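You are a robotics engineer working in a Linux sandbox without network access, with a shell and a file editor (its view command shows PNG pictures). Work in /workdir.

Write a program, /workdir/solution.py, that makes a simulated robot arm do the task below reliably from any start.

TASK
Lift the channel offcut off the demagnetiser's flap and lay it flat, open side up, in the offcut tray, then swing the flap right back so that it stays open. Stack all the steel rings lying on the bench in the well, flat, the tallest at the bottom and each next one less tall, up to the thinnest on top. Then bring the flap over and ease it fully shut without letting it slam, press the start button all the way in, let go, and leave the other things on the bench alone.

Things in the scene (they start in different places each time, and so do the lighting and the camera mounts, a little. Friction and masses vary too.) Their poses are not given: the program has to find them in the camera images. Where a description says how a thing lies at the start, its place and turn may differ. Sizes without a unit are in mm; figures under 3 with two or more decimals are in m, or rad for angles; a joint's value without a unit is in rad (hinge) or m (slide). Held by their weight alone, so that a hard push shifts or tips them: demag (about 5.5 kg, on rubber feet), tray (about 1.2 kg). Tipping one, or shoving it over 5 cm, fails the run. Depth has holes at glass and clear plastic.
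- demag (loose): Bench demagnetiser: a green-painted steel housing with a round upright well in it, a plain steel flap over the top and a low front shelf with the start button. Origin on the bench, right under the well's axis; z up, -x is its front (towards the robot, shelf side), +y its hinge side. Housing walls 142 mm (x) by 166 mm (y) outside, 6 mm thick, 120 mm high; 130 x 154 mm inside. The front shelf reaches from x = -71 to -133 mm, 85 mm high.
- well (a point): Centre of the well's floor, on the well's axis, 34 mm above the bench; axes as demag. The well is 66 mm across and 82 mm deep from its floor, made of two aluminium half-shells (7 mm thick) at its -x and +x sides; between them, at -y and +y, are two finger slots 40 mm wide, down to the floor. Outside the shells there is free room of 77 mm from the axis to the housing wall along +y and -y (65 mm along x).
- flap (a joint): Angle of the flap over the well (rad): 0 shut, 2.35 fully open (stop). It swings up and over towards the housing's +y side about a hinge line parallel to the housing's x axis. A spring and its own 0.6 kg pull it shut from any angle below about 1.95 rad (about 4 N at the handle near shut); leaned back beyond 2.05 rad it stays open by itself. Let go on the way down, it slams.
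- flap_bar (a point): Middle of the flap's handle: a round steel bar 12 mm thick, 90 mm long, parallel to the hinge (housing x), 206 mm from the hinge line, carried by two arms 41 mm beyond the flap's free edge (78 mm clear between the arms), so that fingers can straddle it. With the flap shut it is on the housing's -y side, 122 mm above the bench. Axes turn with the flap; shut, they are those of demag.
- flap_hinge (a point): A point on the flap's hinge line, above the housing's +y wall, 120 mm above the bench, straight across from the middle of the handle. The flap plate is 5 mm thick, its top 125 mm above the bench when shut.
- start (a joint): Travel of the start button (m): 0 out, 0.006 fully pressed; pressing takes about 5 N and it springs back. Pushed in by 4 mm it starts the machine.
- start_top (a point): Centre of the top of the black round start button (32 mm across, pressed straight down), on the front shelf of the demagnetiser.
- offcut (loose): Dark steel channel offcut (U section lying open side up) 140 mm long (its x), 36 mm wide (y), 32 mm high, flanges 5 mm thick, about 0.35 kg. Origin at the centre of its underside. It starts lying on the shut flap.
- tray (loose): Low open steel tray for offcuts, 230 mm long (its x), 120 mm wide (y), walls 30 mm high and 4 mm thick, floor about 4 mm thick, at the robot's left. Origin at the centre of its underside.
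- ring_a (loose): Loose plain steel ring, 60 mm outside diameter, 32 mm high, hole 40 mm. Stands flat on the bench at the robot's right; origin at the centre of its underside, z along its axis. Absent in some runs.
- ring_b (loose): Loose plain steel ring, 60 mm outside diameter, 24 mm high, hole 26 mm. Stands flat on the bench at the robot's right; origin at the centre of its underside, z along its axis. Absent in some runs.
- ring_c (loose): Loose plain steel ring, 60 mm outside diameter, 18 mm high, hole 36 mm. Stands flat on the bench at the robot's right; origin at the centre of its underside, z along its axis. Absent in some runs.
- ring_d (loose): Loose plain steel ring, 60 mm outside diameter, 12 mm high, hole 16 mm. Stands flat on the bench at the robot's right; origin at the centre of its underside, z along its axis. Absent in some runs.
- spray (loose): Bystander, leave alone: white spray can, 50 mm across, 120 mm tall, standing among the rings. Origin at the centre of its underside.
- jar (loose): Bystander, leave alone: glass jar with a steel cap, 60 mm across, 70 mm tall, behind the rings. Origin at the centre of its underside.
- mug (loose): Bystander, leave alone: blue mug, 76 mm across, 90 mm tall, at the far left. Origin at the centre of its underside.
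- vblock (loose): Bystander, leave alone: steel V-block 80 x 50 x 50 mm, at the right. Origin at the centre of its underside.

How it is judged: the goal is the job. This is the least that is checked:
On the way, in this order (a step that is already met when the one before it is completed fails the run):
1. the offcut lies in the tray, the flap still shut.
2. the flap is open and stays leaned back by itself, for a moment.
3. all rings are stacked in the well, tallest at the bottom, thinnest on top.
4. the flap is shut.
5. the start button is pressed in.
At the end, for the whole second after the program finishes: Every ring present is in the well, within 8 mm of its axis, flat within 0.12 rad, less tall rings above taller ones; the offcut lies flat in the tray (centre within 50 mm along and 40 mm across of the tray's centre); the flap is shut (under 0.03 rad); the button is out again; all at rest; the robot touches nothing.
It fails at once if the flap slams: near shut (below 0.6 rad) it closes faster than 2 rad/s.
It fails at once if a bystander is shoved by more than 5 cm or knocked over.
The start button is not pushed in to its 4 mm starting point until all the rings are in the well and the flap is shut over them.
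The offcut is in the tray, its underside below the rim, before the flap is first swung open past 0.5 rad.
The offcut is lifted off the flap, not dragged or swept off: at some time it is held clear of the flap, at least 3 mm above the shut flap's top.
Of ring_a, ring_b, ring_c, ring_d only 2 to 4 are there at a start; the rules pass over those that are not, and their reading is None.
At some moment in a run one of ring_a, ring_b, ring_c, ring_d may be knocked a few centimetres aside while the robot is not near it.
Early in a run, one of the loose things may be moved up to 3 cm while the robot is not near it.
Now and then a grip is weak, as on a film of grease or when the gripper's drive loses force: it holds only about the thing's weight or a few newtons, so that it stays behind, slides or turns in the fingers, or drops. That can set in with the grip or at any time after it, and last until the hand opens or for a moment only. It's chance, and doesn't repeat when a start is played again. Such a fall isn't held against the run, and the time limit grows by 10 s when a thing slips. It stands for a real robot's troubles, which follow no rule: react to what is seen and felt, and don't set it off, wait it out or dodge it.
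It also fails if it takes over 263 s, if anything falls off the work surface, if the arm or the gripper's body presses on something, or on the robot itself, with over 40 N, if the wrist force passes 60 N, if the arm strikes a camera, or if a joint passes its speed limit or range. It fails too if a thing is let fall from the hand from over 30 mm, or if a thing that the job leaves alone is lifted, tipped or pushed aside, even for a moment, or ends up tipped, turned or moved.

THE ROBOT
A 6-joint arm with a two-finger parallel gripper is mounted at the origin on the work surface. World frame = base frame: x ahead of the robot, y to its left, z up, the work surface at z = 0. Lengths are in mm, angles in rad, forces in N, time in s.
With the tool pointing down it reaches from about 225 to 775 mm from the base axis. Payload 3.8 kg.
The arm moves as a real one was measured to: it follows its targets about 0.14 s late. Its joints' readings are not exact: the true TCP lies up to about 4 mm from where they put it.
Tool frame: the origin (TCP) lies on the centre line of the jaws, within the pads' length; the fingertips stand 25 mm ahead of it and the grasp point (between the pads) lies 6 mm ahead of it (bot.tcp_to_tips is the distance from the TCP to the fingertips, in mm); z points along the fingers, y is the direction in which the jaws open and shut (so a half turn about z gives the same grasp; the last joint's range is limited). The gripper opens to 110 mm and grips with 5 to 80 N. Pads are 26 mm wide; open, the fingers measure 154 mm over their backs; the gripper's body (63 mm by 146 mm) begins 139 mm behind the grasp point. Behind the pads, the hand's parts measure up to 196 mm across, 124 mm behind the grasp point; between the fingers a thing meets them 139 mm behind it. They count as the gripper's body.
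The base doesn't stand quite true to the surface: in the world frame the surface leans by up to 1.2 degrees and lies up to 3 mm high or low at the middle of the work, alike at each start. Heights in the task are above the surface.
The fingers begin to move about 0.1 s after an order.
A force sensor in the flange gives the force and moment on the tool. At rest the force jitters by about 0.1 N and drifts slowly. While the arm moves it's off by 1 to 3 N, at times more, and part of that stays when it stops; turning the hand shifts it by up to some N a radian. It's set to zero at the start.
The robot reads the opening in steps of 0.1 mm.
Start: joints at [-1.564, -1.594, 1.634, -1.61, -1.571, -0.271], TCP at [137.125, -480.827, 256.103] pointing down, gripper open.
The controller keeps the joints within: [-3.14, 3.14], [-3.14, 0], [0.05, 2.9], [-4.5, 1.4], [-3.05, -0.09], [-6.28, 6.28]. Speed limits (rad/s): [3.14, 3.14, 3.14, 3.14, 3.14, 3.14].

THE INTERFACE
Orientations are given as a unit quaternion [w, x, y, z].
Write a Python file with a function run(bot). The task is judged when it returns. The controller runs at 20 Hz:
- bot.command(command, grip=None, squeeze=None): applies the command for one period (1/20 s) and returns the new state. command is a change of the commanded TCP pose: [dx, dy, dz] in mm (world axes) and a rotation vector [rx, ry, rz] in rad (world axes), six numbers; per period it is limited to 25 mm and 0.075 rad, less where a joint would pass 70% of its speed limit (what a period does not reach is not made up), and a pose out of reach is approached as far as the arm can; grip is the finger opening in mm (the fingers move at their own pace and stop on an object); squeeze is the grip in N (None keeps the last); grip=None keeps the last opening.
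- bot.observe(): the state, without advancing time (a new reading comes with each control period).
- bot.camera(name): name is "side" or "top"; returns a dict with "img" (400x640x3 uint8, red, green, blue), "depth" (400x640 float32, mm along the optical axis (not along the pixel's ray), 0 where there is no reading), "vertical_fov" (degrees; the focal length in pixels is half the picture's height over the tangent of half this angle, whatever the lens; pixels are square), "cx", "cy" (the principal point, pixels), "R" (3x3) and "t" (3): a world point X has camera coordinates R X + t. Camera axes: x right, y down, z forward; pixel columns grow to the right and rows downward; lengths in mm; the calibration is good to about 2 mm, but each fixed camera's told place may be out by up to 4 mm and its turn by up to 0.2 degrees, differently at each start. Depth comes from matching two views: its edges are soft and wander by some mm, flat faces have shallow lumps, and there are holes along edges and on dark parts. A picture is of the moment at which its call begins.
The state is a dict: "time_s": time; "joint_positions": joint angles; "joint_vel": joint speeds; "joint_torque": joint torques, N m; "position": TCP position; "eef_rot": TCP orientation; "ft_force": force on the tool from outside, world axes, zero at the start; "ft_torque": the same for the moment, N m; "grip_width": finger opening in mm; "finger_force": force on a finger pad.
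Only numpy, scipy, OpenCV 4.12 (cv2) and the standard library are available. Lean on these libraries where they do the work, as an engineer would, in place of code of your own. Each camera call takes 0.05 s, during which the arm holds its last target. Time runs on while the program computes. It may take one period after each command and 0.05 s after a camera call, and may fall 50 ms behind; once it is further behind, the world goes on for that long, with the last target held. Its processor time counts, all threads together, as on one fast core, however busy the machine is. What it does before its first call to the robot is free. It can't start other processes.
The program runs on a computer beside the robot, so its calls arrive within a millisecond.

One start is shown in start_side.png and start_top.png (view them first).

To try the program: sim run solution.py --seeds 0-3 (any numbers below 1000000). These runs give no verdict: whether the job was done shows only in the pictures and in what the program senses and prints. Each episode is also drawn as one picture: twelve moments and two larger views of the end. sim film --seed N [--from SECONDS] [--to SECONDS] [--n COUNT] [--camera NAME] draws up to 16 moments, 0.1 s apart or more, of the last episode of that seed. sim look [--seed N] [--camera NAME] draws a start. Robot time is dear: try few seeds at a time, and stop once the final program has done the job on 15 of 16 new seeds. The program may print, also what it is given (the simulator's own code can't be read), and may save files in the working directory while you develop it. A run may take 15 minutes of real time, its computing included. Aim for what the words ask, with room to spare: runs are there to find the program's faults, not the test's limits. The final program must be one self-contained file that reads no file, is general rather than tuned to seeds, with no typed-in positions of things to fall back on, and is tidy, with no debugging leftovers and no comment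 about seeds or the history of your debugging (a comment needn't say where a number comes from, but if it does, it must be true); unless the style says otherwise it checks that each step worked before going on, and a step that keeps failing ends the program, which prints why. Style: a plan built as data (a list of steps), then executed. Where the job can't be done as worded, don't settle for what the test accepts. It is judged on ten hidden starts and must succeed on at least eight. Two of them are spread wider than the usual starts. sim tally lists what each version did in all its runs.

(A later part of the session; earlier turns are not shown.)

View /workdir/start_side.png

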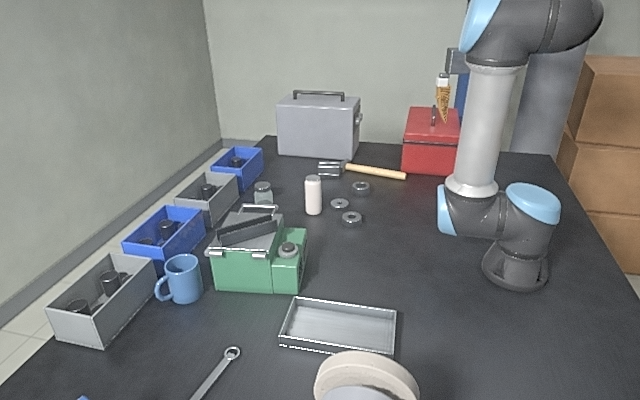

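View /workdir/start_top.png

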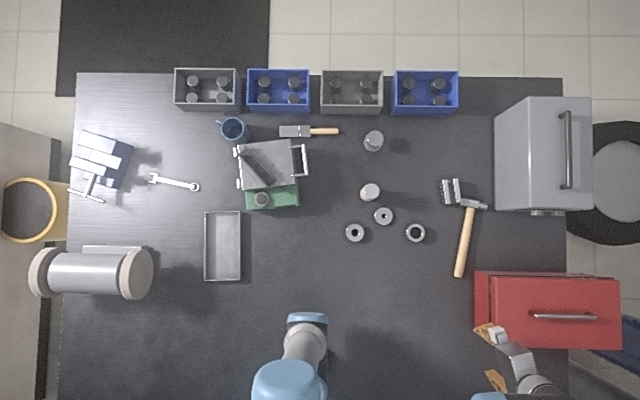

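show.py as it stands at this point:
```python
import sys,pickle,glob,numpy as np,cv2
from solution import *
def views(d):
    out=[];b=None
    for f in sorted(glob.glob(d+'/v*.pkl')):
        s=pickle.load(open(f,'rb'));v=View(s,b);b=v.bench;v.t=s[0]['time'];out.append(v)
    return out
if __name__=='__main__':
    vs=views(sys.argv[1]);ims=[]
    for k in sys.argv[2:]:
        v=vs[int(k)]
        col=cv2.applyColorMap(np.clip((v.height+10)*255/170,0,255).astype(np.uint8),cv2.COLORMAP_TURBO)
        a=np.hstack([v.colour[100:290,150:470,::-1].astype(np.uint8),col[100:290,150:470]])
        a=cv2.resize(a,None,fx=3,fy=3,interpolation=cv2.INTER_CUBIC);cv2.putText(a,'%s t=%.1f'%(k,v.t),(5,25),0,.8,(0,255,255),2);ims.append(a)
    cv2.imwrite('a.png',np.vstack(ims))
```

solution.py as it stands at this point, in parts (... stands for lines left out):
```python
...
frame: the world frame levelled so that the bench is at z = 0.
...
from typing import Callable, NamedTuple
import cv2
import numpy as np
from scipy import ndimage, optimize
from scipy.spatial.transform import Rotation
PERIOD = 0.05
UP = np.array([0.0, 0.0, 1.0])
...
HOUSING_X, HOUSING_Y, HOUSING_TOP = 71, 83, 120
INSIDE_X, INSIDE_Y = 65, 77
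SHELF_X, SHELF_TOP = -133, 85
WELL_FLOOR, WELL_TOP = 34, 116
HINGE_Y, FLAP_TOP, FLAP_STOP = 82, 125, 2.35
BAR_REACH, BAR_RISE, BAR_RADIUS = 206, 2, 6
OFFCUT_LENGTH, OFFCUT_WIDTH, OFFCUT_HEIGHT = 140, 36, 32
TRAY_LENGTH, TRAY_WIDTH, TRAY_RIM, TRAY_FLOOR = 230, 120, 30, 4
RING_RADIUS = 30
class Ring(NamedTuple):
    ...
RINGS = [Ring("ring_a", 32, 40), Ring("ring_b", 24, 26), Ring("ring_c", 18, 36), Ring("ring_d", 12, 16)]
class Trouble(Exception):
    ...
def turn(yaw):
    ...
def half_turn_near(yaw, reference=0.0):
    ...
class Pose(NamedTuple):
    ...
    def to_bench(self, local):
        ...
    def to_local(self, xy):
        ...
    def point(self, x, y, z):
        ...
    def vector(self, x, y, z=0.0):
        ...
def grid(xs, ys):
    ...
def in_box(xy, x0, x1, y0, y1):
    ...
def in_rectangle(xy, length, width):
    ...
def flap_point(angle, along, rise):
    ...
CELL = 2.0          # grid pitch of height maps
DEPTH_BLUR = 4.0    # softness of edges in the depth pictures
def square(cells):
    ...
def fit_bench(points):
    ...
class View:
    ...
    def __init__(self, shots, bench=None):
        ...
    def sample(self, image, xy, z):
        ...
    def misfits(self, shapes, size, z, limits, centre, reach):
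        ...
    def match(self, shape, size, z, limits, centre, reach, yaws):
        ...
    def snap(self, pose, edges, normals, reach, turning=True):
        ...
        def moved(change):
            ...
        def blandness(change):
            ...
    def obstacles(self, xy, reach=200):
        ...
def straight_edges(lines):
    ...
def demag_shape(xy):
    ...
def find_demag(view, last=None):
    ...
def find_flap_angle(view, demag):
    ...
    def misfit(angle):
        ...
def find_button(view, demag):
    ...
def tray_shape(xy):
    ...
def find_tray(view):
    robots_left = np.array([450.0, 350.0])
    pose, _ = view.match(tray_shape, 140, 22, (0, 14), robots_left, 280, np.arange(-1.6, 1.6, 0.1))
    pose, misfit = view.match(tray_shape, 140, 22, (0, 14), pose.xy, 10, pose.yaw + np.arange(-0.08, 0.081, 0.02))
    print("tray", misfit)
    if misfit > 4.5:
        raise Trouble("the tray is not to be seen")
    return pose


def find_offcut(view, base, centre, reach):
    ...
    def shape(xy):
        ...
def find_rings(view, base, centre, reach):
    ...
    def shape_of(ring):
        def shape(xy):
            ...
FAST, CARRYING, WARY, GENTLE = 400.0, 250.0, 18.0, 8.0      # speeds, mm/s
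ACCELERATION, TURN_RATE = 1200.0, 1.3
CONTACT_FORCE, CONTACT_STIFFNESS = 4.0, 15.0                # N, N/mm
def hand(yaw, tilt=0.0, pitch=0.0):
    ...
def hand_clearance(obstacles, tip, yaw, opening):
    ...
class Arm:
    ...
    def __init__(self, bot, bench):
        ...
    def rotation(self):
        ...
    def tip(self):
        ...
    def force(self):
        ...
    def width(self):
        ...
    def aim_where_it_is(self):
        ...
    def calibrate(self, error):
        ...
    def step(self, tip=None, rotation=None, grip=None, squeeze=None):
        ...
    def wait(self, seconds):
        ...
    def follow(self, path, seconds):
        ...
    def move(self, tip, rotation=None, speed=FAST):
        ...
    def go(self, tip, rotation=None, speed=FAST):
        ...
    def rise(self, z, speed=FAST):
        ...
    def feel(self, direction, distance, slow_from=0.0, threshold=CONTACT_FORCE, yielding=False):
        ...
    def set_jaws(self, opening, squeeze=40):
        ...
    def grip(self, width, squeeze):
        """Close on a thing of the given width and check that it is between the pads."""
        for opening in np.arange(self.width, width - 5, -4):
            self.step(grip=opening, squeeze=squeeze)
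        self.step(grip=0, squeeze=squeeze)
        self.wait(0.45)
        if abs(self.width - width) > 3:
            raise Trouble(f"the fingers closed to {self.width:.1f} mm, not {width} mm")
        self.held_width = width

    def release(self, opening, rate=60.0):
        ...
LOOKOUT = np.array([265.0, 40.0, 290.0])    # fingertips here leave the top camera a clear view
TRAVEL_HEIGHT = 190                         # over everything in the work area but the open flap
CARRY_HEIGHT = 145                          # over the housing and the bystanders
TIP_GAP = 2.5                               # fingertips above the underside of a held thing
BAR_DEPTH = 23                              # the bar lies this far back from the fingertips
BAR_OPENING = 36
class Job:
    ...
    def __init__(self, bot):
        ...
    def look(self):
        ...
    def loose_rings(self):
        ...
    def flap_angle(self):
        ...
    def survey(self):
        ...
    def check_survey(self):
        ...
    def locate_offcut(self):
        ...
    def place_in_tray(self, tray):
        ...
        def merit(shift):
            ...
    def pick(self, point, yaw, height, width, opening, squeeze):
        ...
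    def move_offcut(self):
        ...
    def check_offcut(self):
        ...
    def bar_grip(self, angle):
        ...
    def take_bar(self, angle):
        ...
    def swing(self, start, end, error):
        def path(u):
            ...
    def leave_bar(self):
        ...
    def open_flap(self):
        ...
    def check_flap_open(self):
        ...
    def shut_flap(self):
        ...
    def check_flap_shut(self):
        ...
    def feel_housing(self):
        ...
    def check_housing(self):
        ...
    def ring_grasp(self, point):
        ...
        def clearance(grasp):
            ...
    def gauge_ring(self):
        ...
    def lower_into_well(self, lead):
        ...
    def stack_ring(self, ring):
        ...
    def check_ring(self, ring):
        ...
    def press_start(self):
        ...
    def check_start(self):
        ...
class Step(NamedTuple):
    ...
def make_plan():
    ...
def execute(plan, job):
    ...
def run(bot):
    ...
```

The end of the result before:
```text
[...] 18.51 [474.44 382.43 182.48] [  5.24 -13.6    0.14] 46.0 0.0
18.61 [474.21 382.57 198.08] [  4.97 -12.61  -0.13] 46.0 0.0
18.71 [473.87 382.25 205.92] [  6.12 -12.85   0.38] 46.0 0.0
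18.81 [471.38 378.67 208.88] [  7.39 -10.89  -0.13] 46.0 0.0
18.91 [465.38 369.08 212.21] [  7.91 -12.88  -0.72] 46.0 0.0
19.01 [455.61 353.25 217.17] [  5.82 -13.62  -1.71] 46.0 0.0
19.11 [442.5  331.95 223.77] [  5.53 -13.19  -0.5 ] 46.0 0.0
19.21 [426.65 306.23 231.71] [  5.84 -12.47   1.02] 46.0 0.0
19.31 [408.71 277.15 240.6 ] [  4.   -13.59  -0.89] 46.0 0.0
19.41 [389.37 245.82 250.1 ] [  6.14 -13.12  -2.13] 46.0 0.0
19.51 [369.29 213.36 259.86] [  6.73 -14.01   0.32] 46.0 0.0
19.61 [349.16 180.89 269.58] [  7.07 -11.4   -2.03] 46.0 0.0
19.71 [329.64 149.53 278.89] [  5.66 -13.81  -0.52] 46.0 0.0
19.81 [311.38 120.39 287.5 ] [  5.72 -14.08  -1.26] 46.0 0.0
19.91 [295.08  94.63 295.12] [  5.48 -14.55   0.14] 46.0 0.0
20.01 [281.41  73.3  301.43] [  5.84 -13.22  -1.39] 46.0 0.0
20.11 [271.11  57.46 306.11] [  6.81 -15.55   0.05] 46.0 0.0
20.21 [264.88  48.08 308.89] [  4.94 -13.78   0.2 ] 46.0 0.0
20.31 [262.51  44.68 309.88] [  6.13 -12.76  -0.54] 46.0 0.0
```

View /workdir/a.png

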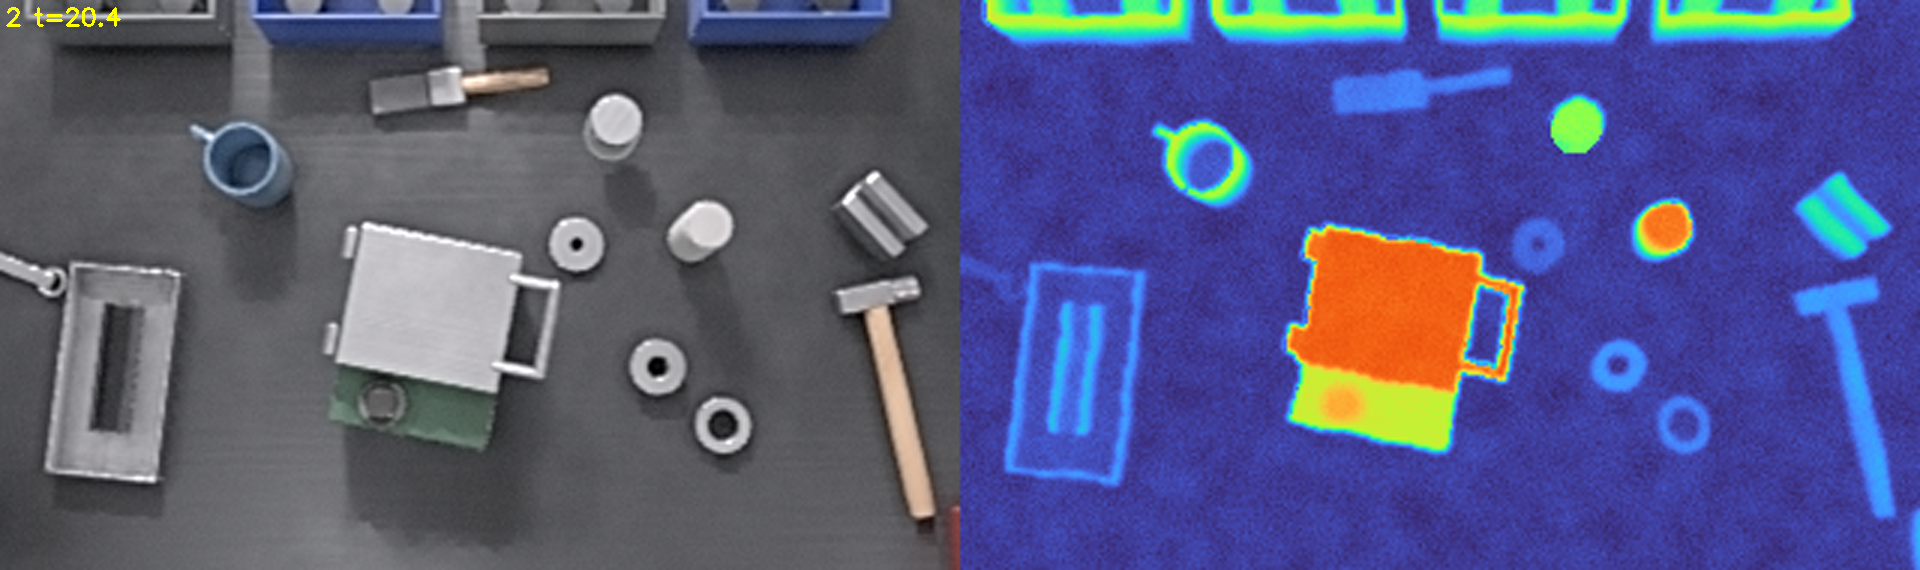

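```bash
cd /workdir; sed -i 's/    print("tray", misfit)//; s/if misfit > 4.5/if misfit > 5.5/' part1.py; sed -i 's/if abs(self.width - width) > 3:/if not width - 5 < self.width < width + 2:/' part2.py; cat > mk.sh <<'E'
cat part1.py part2.py > solution.py; cat solution.py devhook.py > dev.py
E
sh mk.sh; sim run dev.py --seeds 0
```

```text
seed 0: ran (149.33 s, 1.88 s of it while the program computed)
  peaks (forces smoothed over 0.04 s; joint_speed as a share of its limit): {'wrist_N': 14.42, 'joint_speed': 0.56}
  printed:
    data/run_473168109
       3.3 s  survey the bench: done [0. 0. 0.]
      20.5 s  lay the offcut in the tray: done [0.   0.   3.07]
      39.4 s  open the flap: done [-0.67 -3.39  3.07]
    span 16.934963624781588 15
    span 51.715026136178636 52
      56.2 s  find the well by touch: done [-1.58  0.1   3.07]
      56.2 s  stack ring_a: done [-1.58  0.1   3.07]
    grasp (np.float64(-0.9914405904523093), 82) 25.972278241483657
    z err 0.3009144769164869
    lead 2.972792924116235
    insert 0 0 [535.41  28.97  37.51] 36.5
      78.3 s  stack ring_b: done [-1.58  0.1   3.07]
    grasp (np.float64(-0.19144059045230866), 82) 130.4164994192084
    z err 0.6411741713885695
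    lead 0.5662650883849384
    insert 0 0 [537.99  28.51  61.55] 60.5
      99.2 s  stack ring_c: done [-1.58  0.1   3.07]
    grasp (np.float64(-0.491440590452309), 82) 22.728210470761102
    z err 0.6570974845492124
    lead 1.715660769893678
    insert 0 0 [536.74  28.72  79.28] 78.5
     118.2 s  stack ring_d: done [-1.58  0.1   3.07]
     139.8 s  shut the flap: done [-1.58  0.1   3.07]
    button [441.25  79.11 106.48] [441.31  79.11 105.81] [441.51  79.09 100.92] [441.44  79.1  100.67]
     147.7 s  press start: done [-1.58  0.1   3.07]
seed 0 drawn, picture: /workdir/pics/film_9_0.png
1 run
```

View /workdir/pics/film_9_0.png

```bash
cd /workdir; python3 show.py data/run_473168109 4 5 6 7; cat > lg.py <<'E'
import sys,pickle,numpy as np
np.set_printoptions(precision=1,suppress=True,linewidth=200)
d,a,b,k=sys.argv[1],float(sys.argv[2]),float(sys.argv[3]),int(sys.argv[4])
L=[s for c,g,s in pickle.load(open(d+'/log.pkl','rb')) if a<=s['time_s']<=b]
for s in L[::k]: print('%.2f'%s['time_s'],s['position'],s['ft_force'],round(s['grip_width'],1),round(s['finger_force'],1))
E
python3 lg.py data/run_473168109 24 38 5; echo; python3 lg.py data/run_473168109 122 133.9 6;python3 lg.py data/run_473168109 134 137.5 2; echo;  python3 lg.py data/run_473168109 142.5 145.5 1; sim film --seed 0 --from 24 --to 38 --n 12
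```

View /workdir/a.png

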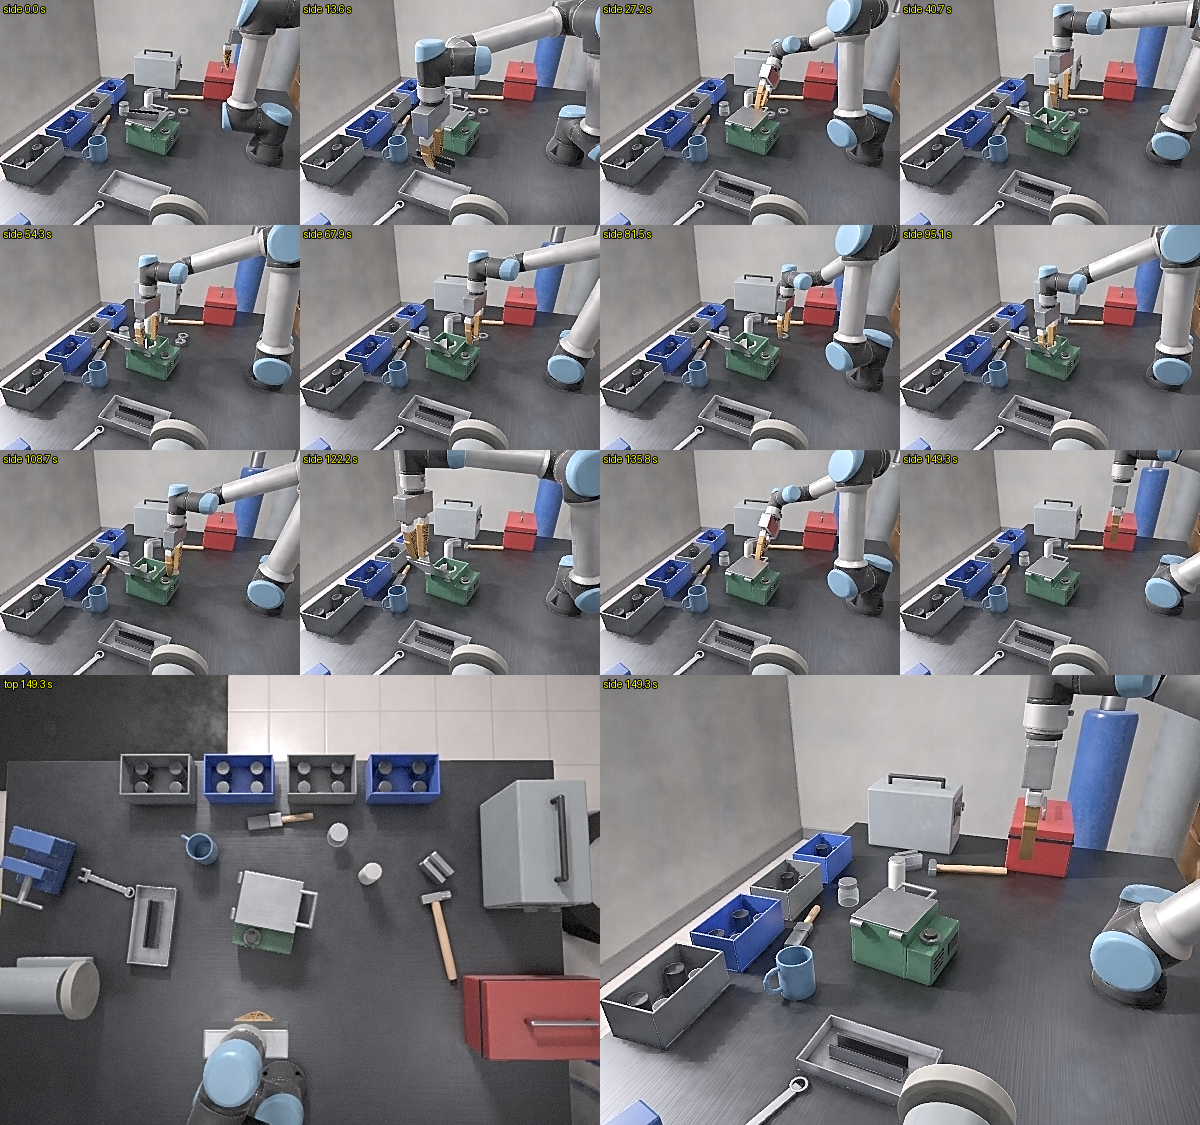

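```text
24.03 [ 509.4 -110.2  144.4] [  5.5 -13.2  -3.3] 36.0 0.0
24.28 [ 510.  -107.4  141. ] [  6.6 -13.   -2.3] 36.0 0.0
24.53 [ 510.6 -104.6  137.5] [  5.1 -13.2  -1.9] 36.0 0.0
24.78 [ 511.2 -101.8  134. ] [  4.3 -12.3  -2.2] 36.0 0.0
25.03 [511.8 -99.  130.6] [  6.  -13.1  -3.1] 36.0 0.0
25.28 [512.4 -96.2 127.1] [  5.5 -13.7  -2.2] 36.0 0.0
25.53 [512.9 -93.4 123.6] [  5.3 -13.3  -1.9] 36.0 0.0
25.78 [513.1 -92.6 122.5] [  5.8 -12.7  -1.6] 36.0 0.0
26.03 [512.9 -93.8 121.4] [  5.9 -13.   -1.1] 36.0 0.0
26.28 [512.6 -95.3 120.1] [  5.4 -12.7  -2.5] 36.0 0.0
26.53 [512.3 -96.8 118.9] [  5.5 -13.   -2.5] 36.0 0.0
26.78 [512.1 -98.4 117.6] [  5.6 -13.8  -2.6] 36.0 0.0
27.03 [511.8 -99.9 116.3] [  5.7 -13.2  -2.1] 36.0 0.0
27.28 [ 511.5 -101.4  115. ] [  6.3 -12.4  -3.1] 36.0 0.0
27.53 [ 511.2 -102.9  113.8] [  6.2 -12.   -1.8] 36.0 0.2
27.78 [ 511.  -103.9  112.7] [ 6.4 -6.6 -0.1] 36.1 3.0
28.03 [511.9 -99.2 117.2] [  5.9 -12.5  -1.7] 36.0 0.0
28.28 [512.7 -94.9 121. ] [  5.  -12.8  -2.9] 29.9 0.0
28.53 [512.8 -94.4 121.3] [ 6.8 -6.9 -0.5] 10.2 6.1
28.78 [512.8 -94.2 121.4] [ 6.7 -8.3 -0.7] 9.4 15.0
29.03 [512.8 -94.2 121.4] [ 6.8 -8.5 -0.8] 9.4 15.0
29.28 [512.7 -94.1 122.9] [ 8.1 -8.1 -7.3] 9.4 15.0
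29.53 [512.7 -94.  128.3] [ 7.6 -6.6 -8.3] 9.4 15.0
29.78 [512.7 -93.3 137.5] [ 7.4 -7.1 -6.7] 9.4 15.0
30.03 [512.8 -91.8 149.8] [  8.2 -10.2  -7.7] 9.4 15.0
30.28 [513.2 -89.  165. ] [  8.  -10.8  -7.1] 9.4 15.0
30.53 [513.9 -84.3 182.4] [  6.1 -14.5  -6.1] 9.4 15.0
30.78 [515.1 -77.2 201.5] [  5.7 -14.4  -6.1] 9.4 15.0
31.03 [516.8 -67.3 221.6] [  4.3 -18.3  -5.6] 9.4 15.0
31.28 [519.2 -54.4 241.8] [  3.9 -18.7  -3. ] 9.4 15.0
31.53 [522.2 -38.1 261.2] [  4.4 -18.3  -0.8] 9.4 15.0
31.78 [525.8 -18.8 279.1] [  5.3 -18.   -1.1] 9.4 15.0
32.03 [529.9   3.1 294.7] [  4.6 -17.2  -1.1] 9.4 15.0
32.28 [534.5  27.1 307.4] [  5.3 -17.2  -1.6] 9.4 15.0
32.53 [539.4  52.6 316.7] [  5.5 -16.6  -1.5] 9.4 15.0
32.78 [544.5  78.8 322.5] [  4.9 -16.9   0.8] 9.4 15.0
33.03 [549.6 104.8 324.6] [  5.1 -16.1  -0.9] 9.4 15.0
33.28 [554.5 130.  323.5] [  6.9 -13.7  -0.6] 9.4 15.0
33.53 [559.2 153.6 319.5] [  5.  -15.7   0.7] 9.4 15.0
33.78 [563.6 175.1 313.3] [  6.1 -16.1   1.2] 9.4 15.0
34.03 [567.4 194.2 305.5] [  5.6 -14.7   2.4] 9.4 15.0
34.28 [570.7 210.4 296.9] [  5.7 -13.5   2.4] 9.4 15.0
34.53 [573.4 223.8 288.4] [  5.  -11.9   3.4] 9.4 15.0
34.78 [575.6 234.3 280.6] [  7.  -11.5   3.6] 9.4 15.0
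35.03 [577.1 241.8 274.2] [  6.5 -10.9   2.7] 9.4 15.0
35.28 [578.1 246.5 270. ] [  5.6 -10.8   4. ] 9.4 15.0
35.53 [578.5 248.4 268.2] [  6.4 -11.7   3.9] 9.4 15.0
35.78 [578.4 248.1 267.7] [  5.8 -14.3  -0.1] 12.1 0.5
36.03 [578.3 248.1 267.6] [  4.9 -14.4  -0.2] 15.8 0.2
36.28 [578.3 248.1 267.6] [  5.1 -14.4  -0.1] 19.5 0.2
36.53 [578.3 248.1 267.6] [  5.6 -14.2  -0.4] 23.3 0.3
36.78 [578.3 248.1 267.6] [  4.9 -14.3  -0.2] 27.0 0.3
37.03 [578.3 248.1 267.6] [  5.4 -14.3  -0.6] 29.9 0.3
37.28 [578.2 248.1 268.6] [  5.5 -14.5  -1.6] 30.0 0.3
37.53 [578.1 248.1 286.8] [  5.5 -14.5  -2.1] 30.0 0.2
37.78 [577.9 248.1 311.5] [  5.4 -14.6   0.3] 30.0 0.0

122.03 [577.  256.  293.9] [  5.6 -14.1  -0. ] 36.0 0.0
122.33 [577.1 255.9 288.5] [  5.2 -15.    0.3] 36.0 0.0
122.62 [577.1 255.9 283.1] [  5.9 -14.6   0.5] 36.0 0.0
122.92 [577.2 255.8 277.7] [  5.2 -13.8  -0. ] 36.0 0.0
123.22 [577.2 255.7 272.3] [  5.2 -13.4   0.1] 36.0 0.0
123.53 [577.3 255.7 266.9] [  5.  -13.6  -0.3] 36.0 0.0
123.83 [577.3 255.6 262.9] [  5.5 -13.5   0. ] 36.0 0.0
124.12 [577.6 257.  262.8] [  5.3 -13.6  -0.1] 36.0 0.0
124.42 [578.  259.3 262.8] [  5.  -13.7   0.1] 36.0 0.0
124.72 [578.5 261.7 262.7] [  5.3 -14.2   0.4] 36.0 0.0
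125.03 [579.  264.  262.7] [  6.2 -14.8  -0.5] 36.0 0.0
125.33 [579.4 266.4 262.7] [  4.9 -13.8  -0.2] 36.0 0.0
125.62 [579.9 268.7 262.7] [  5.7 -14.    0.1] 36.0 0.0
125.92 [580.3 270.9 262.6] [  4.9 -16.5  -1.5] 36.1 1.0
126.22 [579.6 267.7 262.7] [  5.4 -14.8  -0.4] 36.0 0.0
126.53 [578.1 259.3 263.2] [  5.7 -14.    0.1] 29.9 0.0
126.83 [577.9 258.8 263. ] [  5.  -16.7  -0.6] 9.4 15.0
127.12 [578.  258.8 263. ] [  5.  -16.9  -0.7] 9.4 15.0
127.42 [577.8 258.4 263.4] [  5.5 -16.6  -2.2] 9.4 15.0
127.72 [577.1 254.9 267. ] [  4.9 -15.2  -2.6] 9.4 15.0
128.03 [575.5 247.3 274.1] [  6.1 -12.7  -2.8] 9.4 15.0
128.32 [573.1 235.6 283.8] [  6.1 -14.1  -2.4] 9.4 15.0
128.62 [569.9 219.7 294.8] [  6.  -10.8  -0.7] 9.4 15.0
128.93 [565.9 199.8 305.9] [  5.8 -12.7  -0.3] 9.4 15.0
129.22 [561.  175.6 315.3] [  5.7 -13.9   0.6] 9.4 15.0
129.53 [555.6 148.1 322.1] [  4.4 -13.9  -0.8] 9.4 15.0
129.82 [549.7 118.  325. ] [  4.6 -13.7  -0.3] 9.4 15.0
130.12 [543.6  86.4 323.3] [  1.4 -14.4  -3. ] 9.4 15.0
130.43 [537.5  54.8 316.5] [  1.4 -14.4  -2.6] 9.4 15.0
130.72 [531.8  24.3 304.6] [  2.5 -12.9  -4.6] 9.4 15.0
131.03 [526.5  -3.7 288.1] [  2.  -13.   -2.6] 9.4 15.0
131.32 [522.  -28.2 268.1] [  3.4 -14.4  -2.7] 9.4 15.0
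131.62 [518.4 -48.5 245.7] [  2.9 -13.1  -4.3] 9.4 15.0
131.93 [515.6 -64.4 222.3] [  4.  -14.7  -4.9] 9.4 15.0
132.22 [513.6 -76.  199.4] [  3.9 -14.4  -4.6] 9.4 15.0
132.53 [512.3 -83.8 178.1] [  4.2 -13.4  -5. ] 9.4 15.0
132.82 [511.6 -88.6 159.9] [  3.4 -13.6  -5.1] 9.4 15.0
133.12 [511.3 -91.2 145.4] [  4.4 -13.8  -4.4] 9.4 15.0
133.43 [511.2 -92.3 135.6] [  5.5 -12.9  -4.5] 9.4 15.0
133.72 [511.2 -92.7 131.2] [  3.8 -13.3  -5.4] 9.4 15.0
134.03 [511.2 -92.7 130.5] [  4.2 -13.1  -5.8] 9.4 15.0
134.12 [511.2 -92.7 129.8] [  4.4 -13.1  -5.9] 9.4 15.0
134.22 [511.2 -92.8 129. ] [  4.2 -13.4  -5.3] 9.4 15.0
134.32 [511.3 -92.8 128.2] [  4.4 -13.4  -5.5] 9.4 15.0
134.43 [511.3 -92.8 127.4] [  3.5 -13.7  -5.4] 9.4 15.0
134.53 [511.3 -92.8 126.6] [  4.2 -13.4  -5.2] 9.4 15.0
134.62 [511.3 -92.8 125.8] [  4.6 -13.7  -5.7] 9.4 15.0
134.72 [511.3 -92.8 125. ] [  4.4 -14.4  -5.8] 9.4 15.0
134.82 [511.3 -92.9 124.2] [  4.2 -14.   -5.3] 9.4 15.0
134.93 [511.3 -92.9 123.4] [  4.4 -14.1  -6.1] 9.4 15.0
135.03 [511.3 -92.9 122.6] [  4.2 -14.   -5.2] 9.4 15.0
135.12 [511.3 -92.9 121.9] [  3.4 -14.3  -3.9] 9.4 15.0
135.22 [511.4 -92.9 121.2] [  2.6 -14.7  -1.3] 9.4 15.0
135.32 [511.4 -92.9 120.5] [  2.2 -14.3   1.1] 9.4 15.0
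135.43 [511.4 -92.9 119.8] [  1.  -14.3   2.8] 9.4 15.0
135.53 [511.5 -92.9 119.5] [  0.7 -14.6   3.2] 9.4 15.0
135.62 [511.5 -92.9 119.8] [  1.5 -12.6   2.2] 9.5 12.0
135.72 [511.6 -92.7 119.9] [  4.1 -11.3   0.1] 10.6 2.9
135.82 [511.7 -92.7 119.9] [  5.5 -11.5  -1.6] 12.0 0.5
135.93 [511.6 -92.8 119.8] [  5.6 -11.7  -3. ] 13.6 0.0
136.03 [511.6 -92.8 119.8] [  5.8 -12.   -3. ] 15.0 0.0
136.12 [511.6 -92.8 119.8] [  5.3 -11.6  -2.8] 16.5 0.0
136.22 [511.6 -92.8 119.8] [  5.6 -11.6  -3. ] 18.0 0.0
136.32 [511.6 -92.8 119.8] [  5.5 -12.   -2.7] 19.5 0.0
136.43 [511.6 -92.8 119.8] [  5.6 -11.7  -2.9] 20.9 0.0
136.53 [511.6 -92.8 119.8] [  5.5 -11.7  -2.9] 22.5 0.0
136.62 [511.6 -92.8 119.8] [  5.4 -11.8  -2.7] 24.0 0.0
136.72 [511.6 -92.8 119.8] [  5.6 -11.7  -2.7] 25.5 0.0
136.82 [511.6 -92.8 119.8] [  5.6 -11.5  -2.9] 27.0 0.0
136.93 [511.6 -92.8 119.8] [  5.6 -11.6  -3. ] 28.4 0.0
137.03 [511.6 -92.8 119.8] [  5.4 -11.6  -2.7] 29.7 0.0
137.12 [511.6 -92.8 119.8] [  5.6 -11.6  -2.8] 30.0 0.0
137.22 [511.6 -92.8 119.8] [  5.5 -11.9  -2.9] 30.0 0.0
137.32 [511.4 -93.4 120.6] [  5.4 -11.6  -3. ] 30.0 0.0
137.43 [510.8 -96.2 124.3] [  5.5 -13.1  -3.5] 30.0 0.0

142.51 [438.2  80.9 135.4] [  5.7 -14.6  -0.4] 0.4 0.0
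142.56 [438.2  80.8 135. ] [  5.5 -14.3  -0.1] 0.4 0.0
142.61 [438.2  80.8 134.7] [  5.6 -13.8   0.1] 0.4 0.0
142.66 [438.2  80.8 134.3] [  5.6 -14.2  -0.1] 0.4 0.0
142.71 [438.2  80.8 133.9] [  5.3 -14.2   0.4] 0.4 0.0
142.76 [438.2  80.8 133.5] [  5.6 -14.2  -0.2] 0.4 0.0
142.81 [438.2  80.8 133.1] [  5.4 -14.2  -0.1] 0.4 0.0
142.86 [438.2  80.8 132.7] [  5.4 -14.5  -0.3] 0.4 0.0
142.91 [438.2  80.8 132.3] [  5.6 -14.8  -0.1] 0.4 0.0
142.96 [438.2  80.8 131.9] [  5.6 -14.2   0.1] 0.4 0.0
143.01 [438.2  80.8 131.5] [  5.4 -14.3   0.2] 0.4 0.0
143.06 [438.2  80.8 131.1] [  5.2 -14.1  -0.1] 0.4 0.0
143.11 [438.2  80.8 130.7] [  5.1 -13.5   0.2] 0.4 0.0
143.16 [438.2  80.8 130.3] [  4.7 -13.3  -0.1] 0.4 0.0
143.21 [438.2  80.8 129.9] [  5.5 -13.4   0.5] 0.4 0.0
143.26 [438.2  80.8 129.5] [  5.2 -13.2   0.3] 0.4 0.0
143.31 [438.2  80.8 129.1] [  5.  -13.5   0.1] 0.4 0.0
143.36 [438.2  80.8 128.7] [  5.  -13.9   1. ] 0.4 0.7
143.41 [438.3  80.8 128.3] [  5.1 -14.1   1.3] 0.4 0.8
143.46 [438.3  80.8 127.9] [  5.4 -13.5   1.8] 0.4 0.9
143.51 [438.3  80.8 127.6] [  5.4 -13.5   1.8] 0.4 1.0
143.56 [438.3  80.7 127.2] [  5.2 -13.5   2.6] 0.4 1.1
143.61 [438.3  80.7 126.8] [  5.1 -13.5   2.3] 0.4 1.2
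143.66 [438.3  80.7 126.7] [  5.1 -13.7   2.3] 0.4 1.2
143.71 [438.3  80.7 127. ] [  4.4 -13.5   2.3] 0.4 1.1
143.76 [438.3  80.8 127.1] [  4.8 -13.3   1.6] 0.4 1.1
143.81 [438.3  80.8 127.2] [  4.8 -13.4   2. ] 0.4 1.1
143.86 [438.3  80.7 127.2] [  4.8 -13.3   1.7] 0.4 1.0
143.91 [438.3  80.7 127.2] [  4.7 -13.2   1.7] 0.4 1.1
143.96 [438.3  80.7 127. ] [  4.5 -13.3   2.3] 0.4 1.1
144.01 [438.3  80.7 126.7] [  4.1 -13.5   2.7] 0.4 1.2
144.06 [438.3  80.7 126.3] [  4.4 -13.4   3.2] 0.4 1.3
144.11 [438.3  80.7 125.9] [  4.9 -13.3   3.1] 0.4 1.4
144.16 [438.3  80.7 125.6] [  5.1 -13.3   3.6] 0.4 1.5
144.21 [438.3  80.7 125.2] [  4.6 -13.1   3.8] 0.4 1.6
144.26 [438.4  80.7 124.8] [  4.6 -13.3   4.3] 0.4 1.7
144.31 [438.4  80.7 124.4] [  4.4 -13.7   4.1] 0.4 1.8
144.36 [438.4  80.7 124. ] [  4.5 -13.9   4.2] 0.4 2.0
144.41 [438.4  80.7 123.6] [  3.7 -13.3   4.8] 0.4 2.1
144.46 [438.4  80.7 123.2] [  4.2 -12.9   5.3] 0.4 2.2
144.51 [438.4  80.7 122.8] [  3.8 -13.1   4.8] 0.4 2.3
144.56 [438.4  80.7 122.4] [  3.5 -13.8   5. ] 0.4 2.4
144.61 [438.5  80.7 122.1] [  3.  -13.9   8. ] 0.4 4.1
144.66 [438.5  80.7 121.8] [  1.5 -13.7  11.3] 0.4 5.8
144.71 [438.6  80.7 121.6] [ -0.1 -13.8  14.8] 0.4 7.5
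144.76 [438.6  80.7 121.7] [  0.7 -13.7  13.2] 0.4 6.6
144.81 [438.5  80.7 122. ] [  1.1 -13.9   9.8] 0.4 4.9
144.86 [438.5  80.7 122.1] [  2.2 -13.7   8.4] 0.4 4.1
144.91 [438.5  80.7 122.1] [  2.3 -14.1   7.6] 0.4 3.7
144.96 [438.5  80.7 122.2] [  3.  -14.1   6.7] 0.4 3.6
145.01 [438.5  80.7 122.2] [  2.3 -14.1   6.7] 0.4 3.5
145.06 [438.5  80.7 122.2] [  2.6 -14.1   6.8] 0.4 3.5
145.11 [438.5  80.7 122.2] [  2.8 -14.2   6.5] 0.4 3.5
145.16 [438.5  80.7 122.2] [  2.8 -14.    6.5] 0.4 3.5
145.21 [438.5  80.7 122.3] [  2.7 -13.8   5.8] 0.4 3.2
145.26 [438.4  80.7 122.4] [  3.2 -13.9   4. ] 0.4 2.4
145.31 [438.4  80.7 122.9] [  3.3 -13.9   3.1] 0.4 2.2
145.36 [438.3  80.7 123.7] [  3.8 -14.3   2.8] 0.4 2.0
145.41 [438.3  80.7 124.9] [  4.3 -13.2   2.6] 0.4 1.7
145.46 [438.3  80.8 126.2] [  4.7 -13.1   2.6] 0.4 1.3
picture: /workdir/pics/part_0_0.png
```

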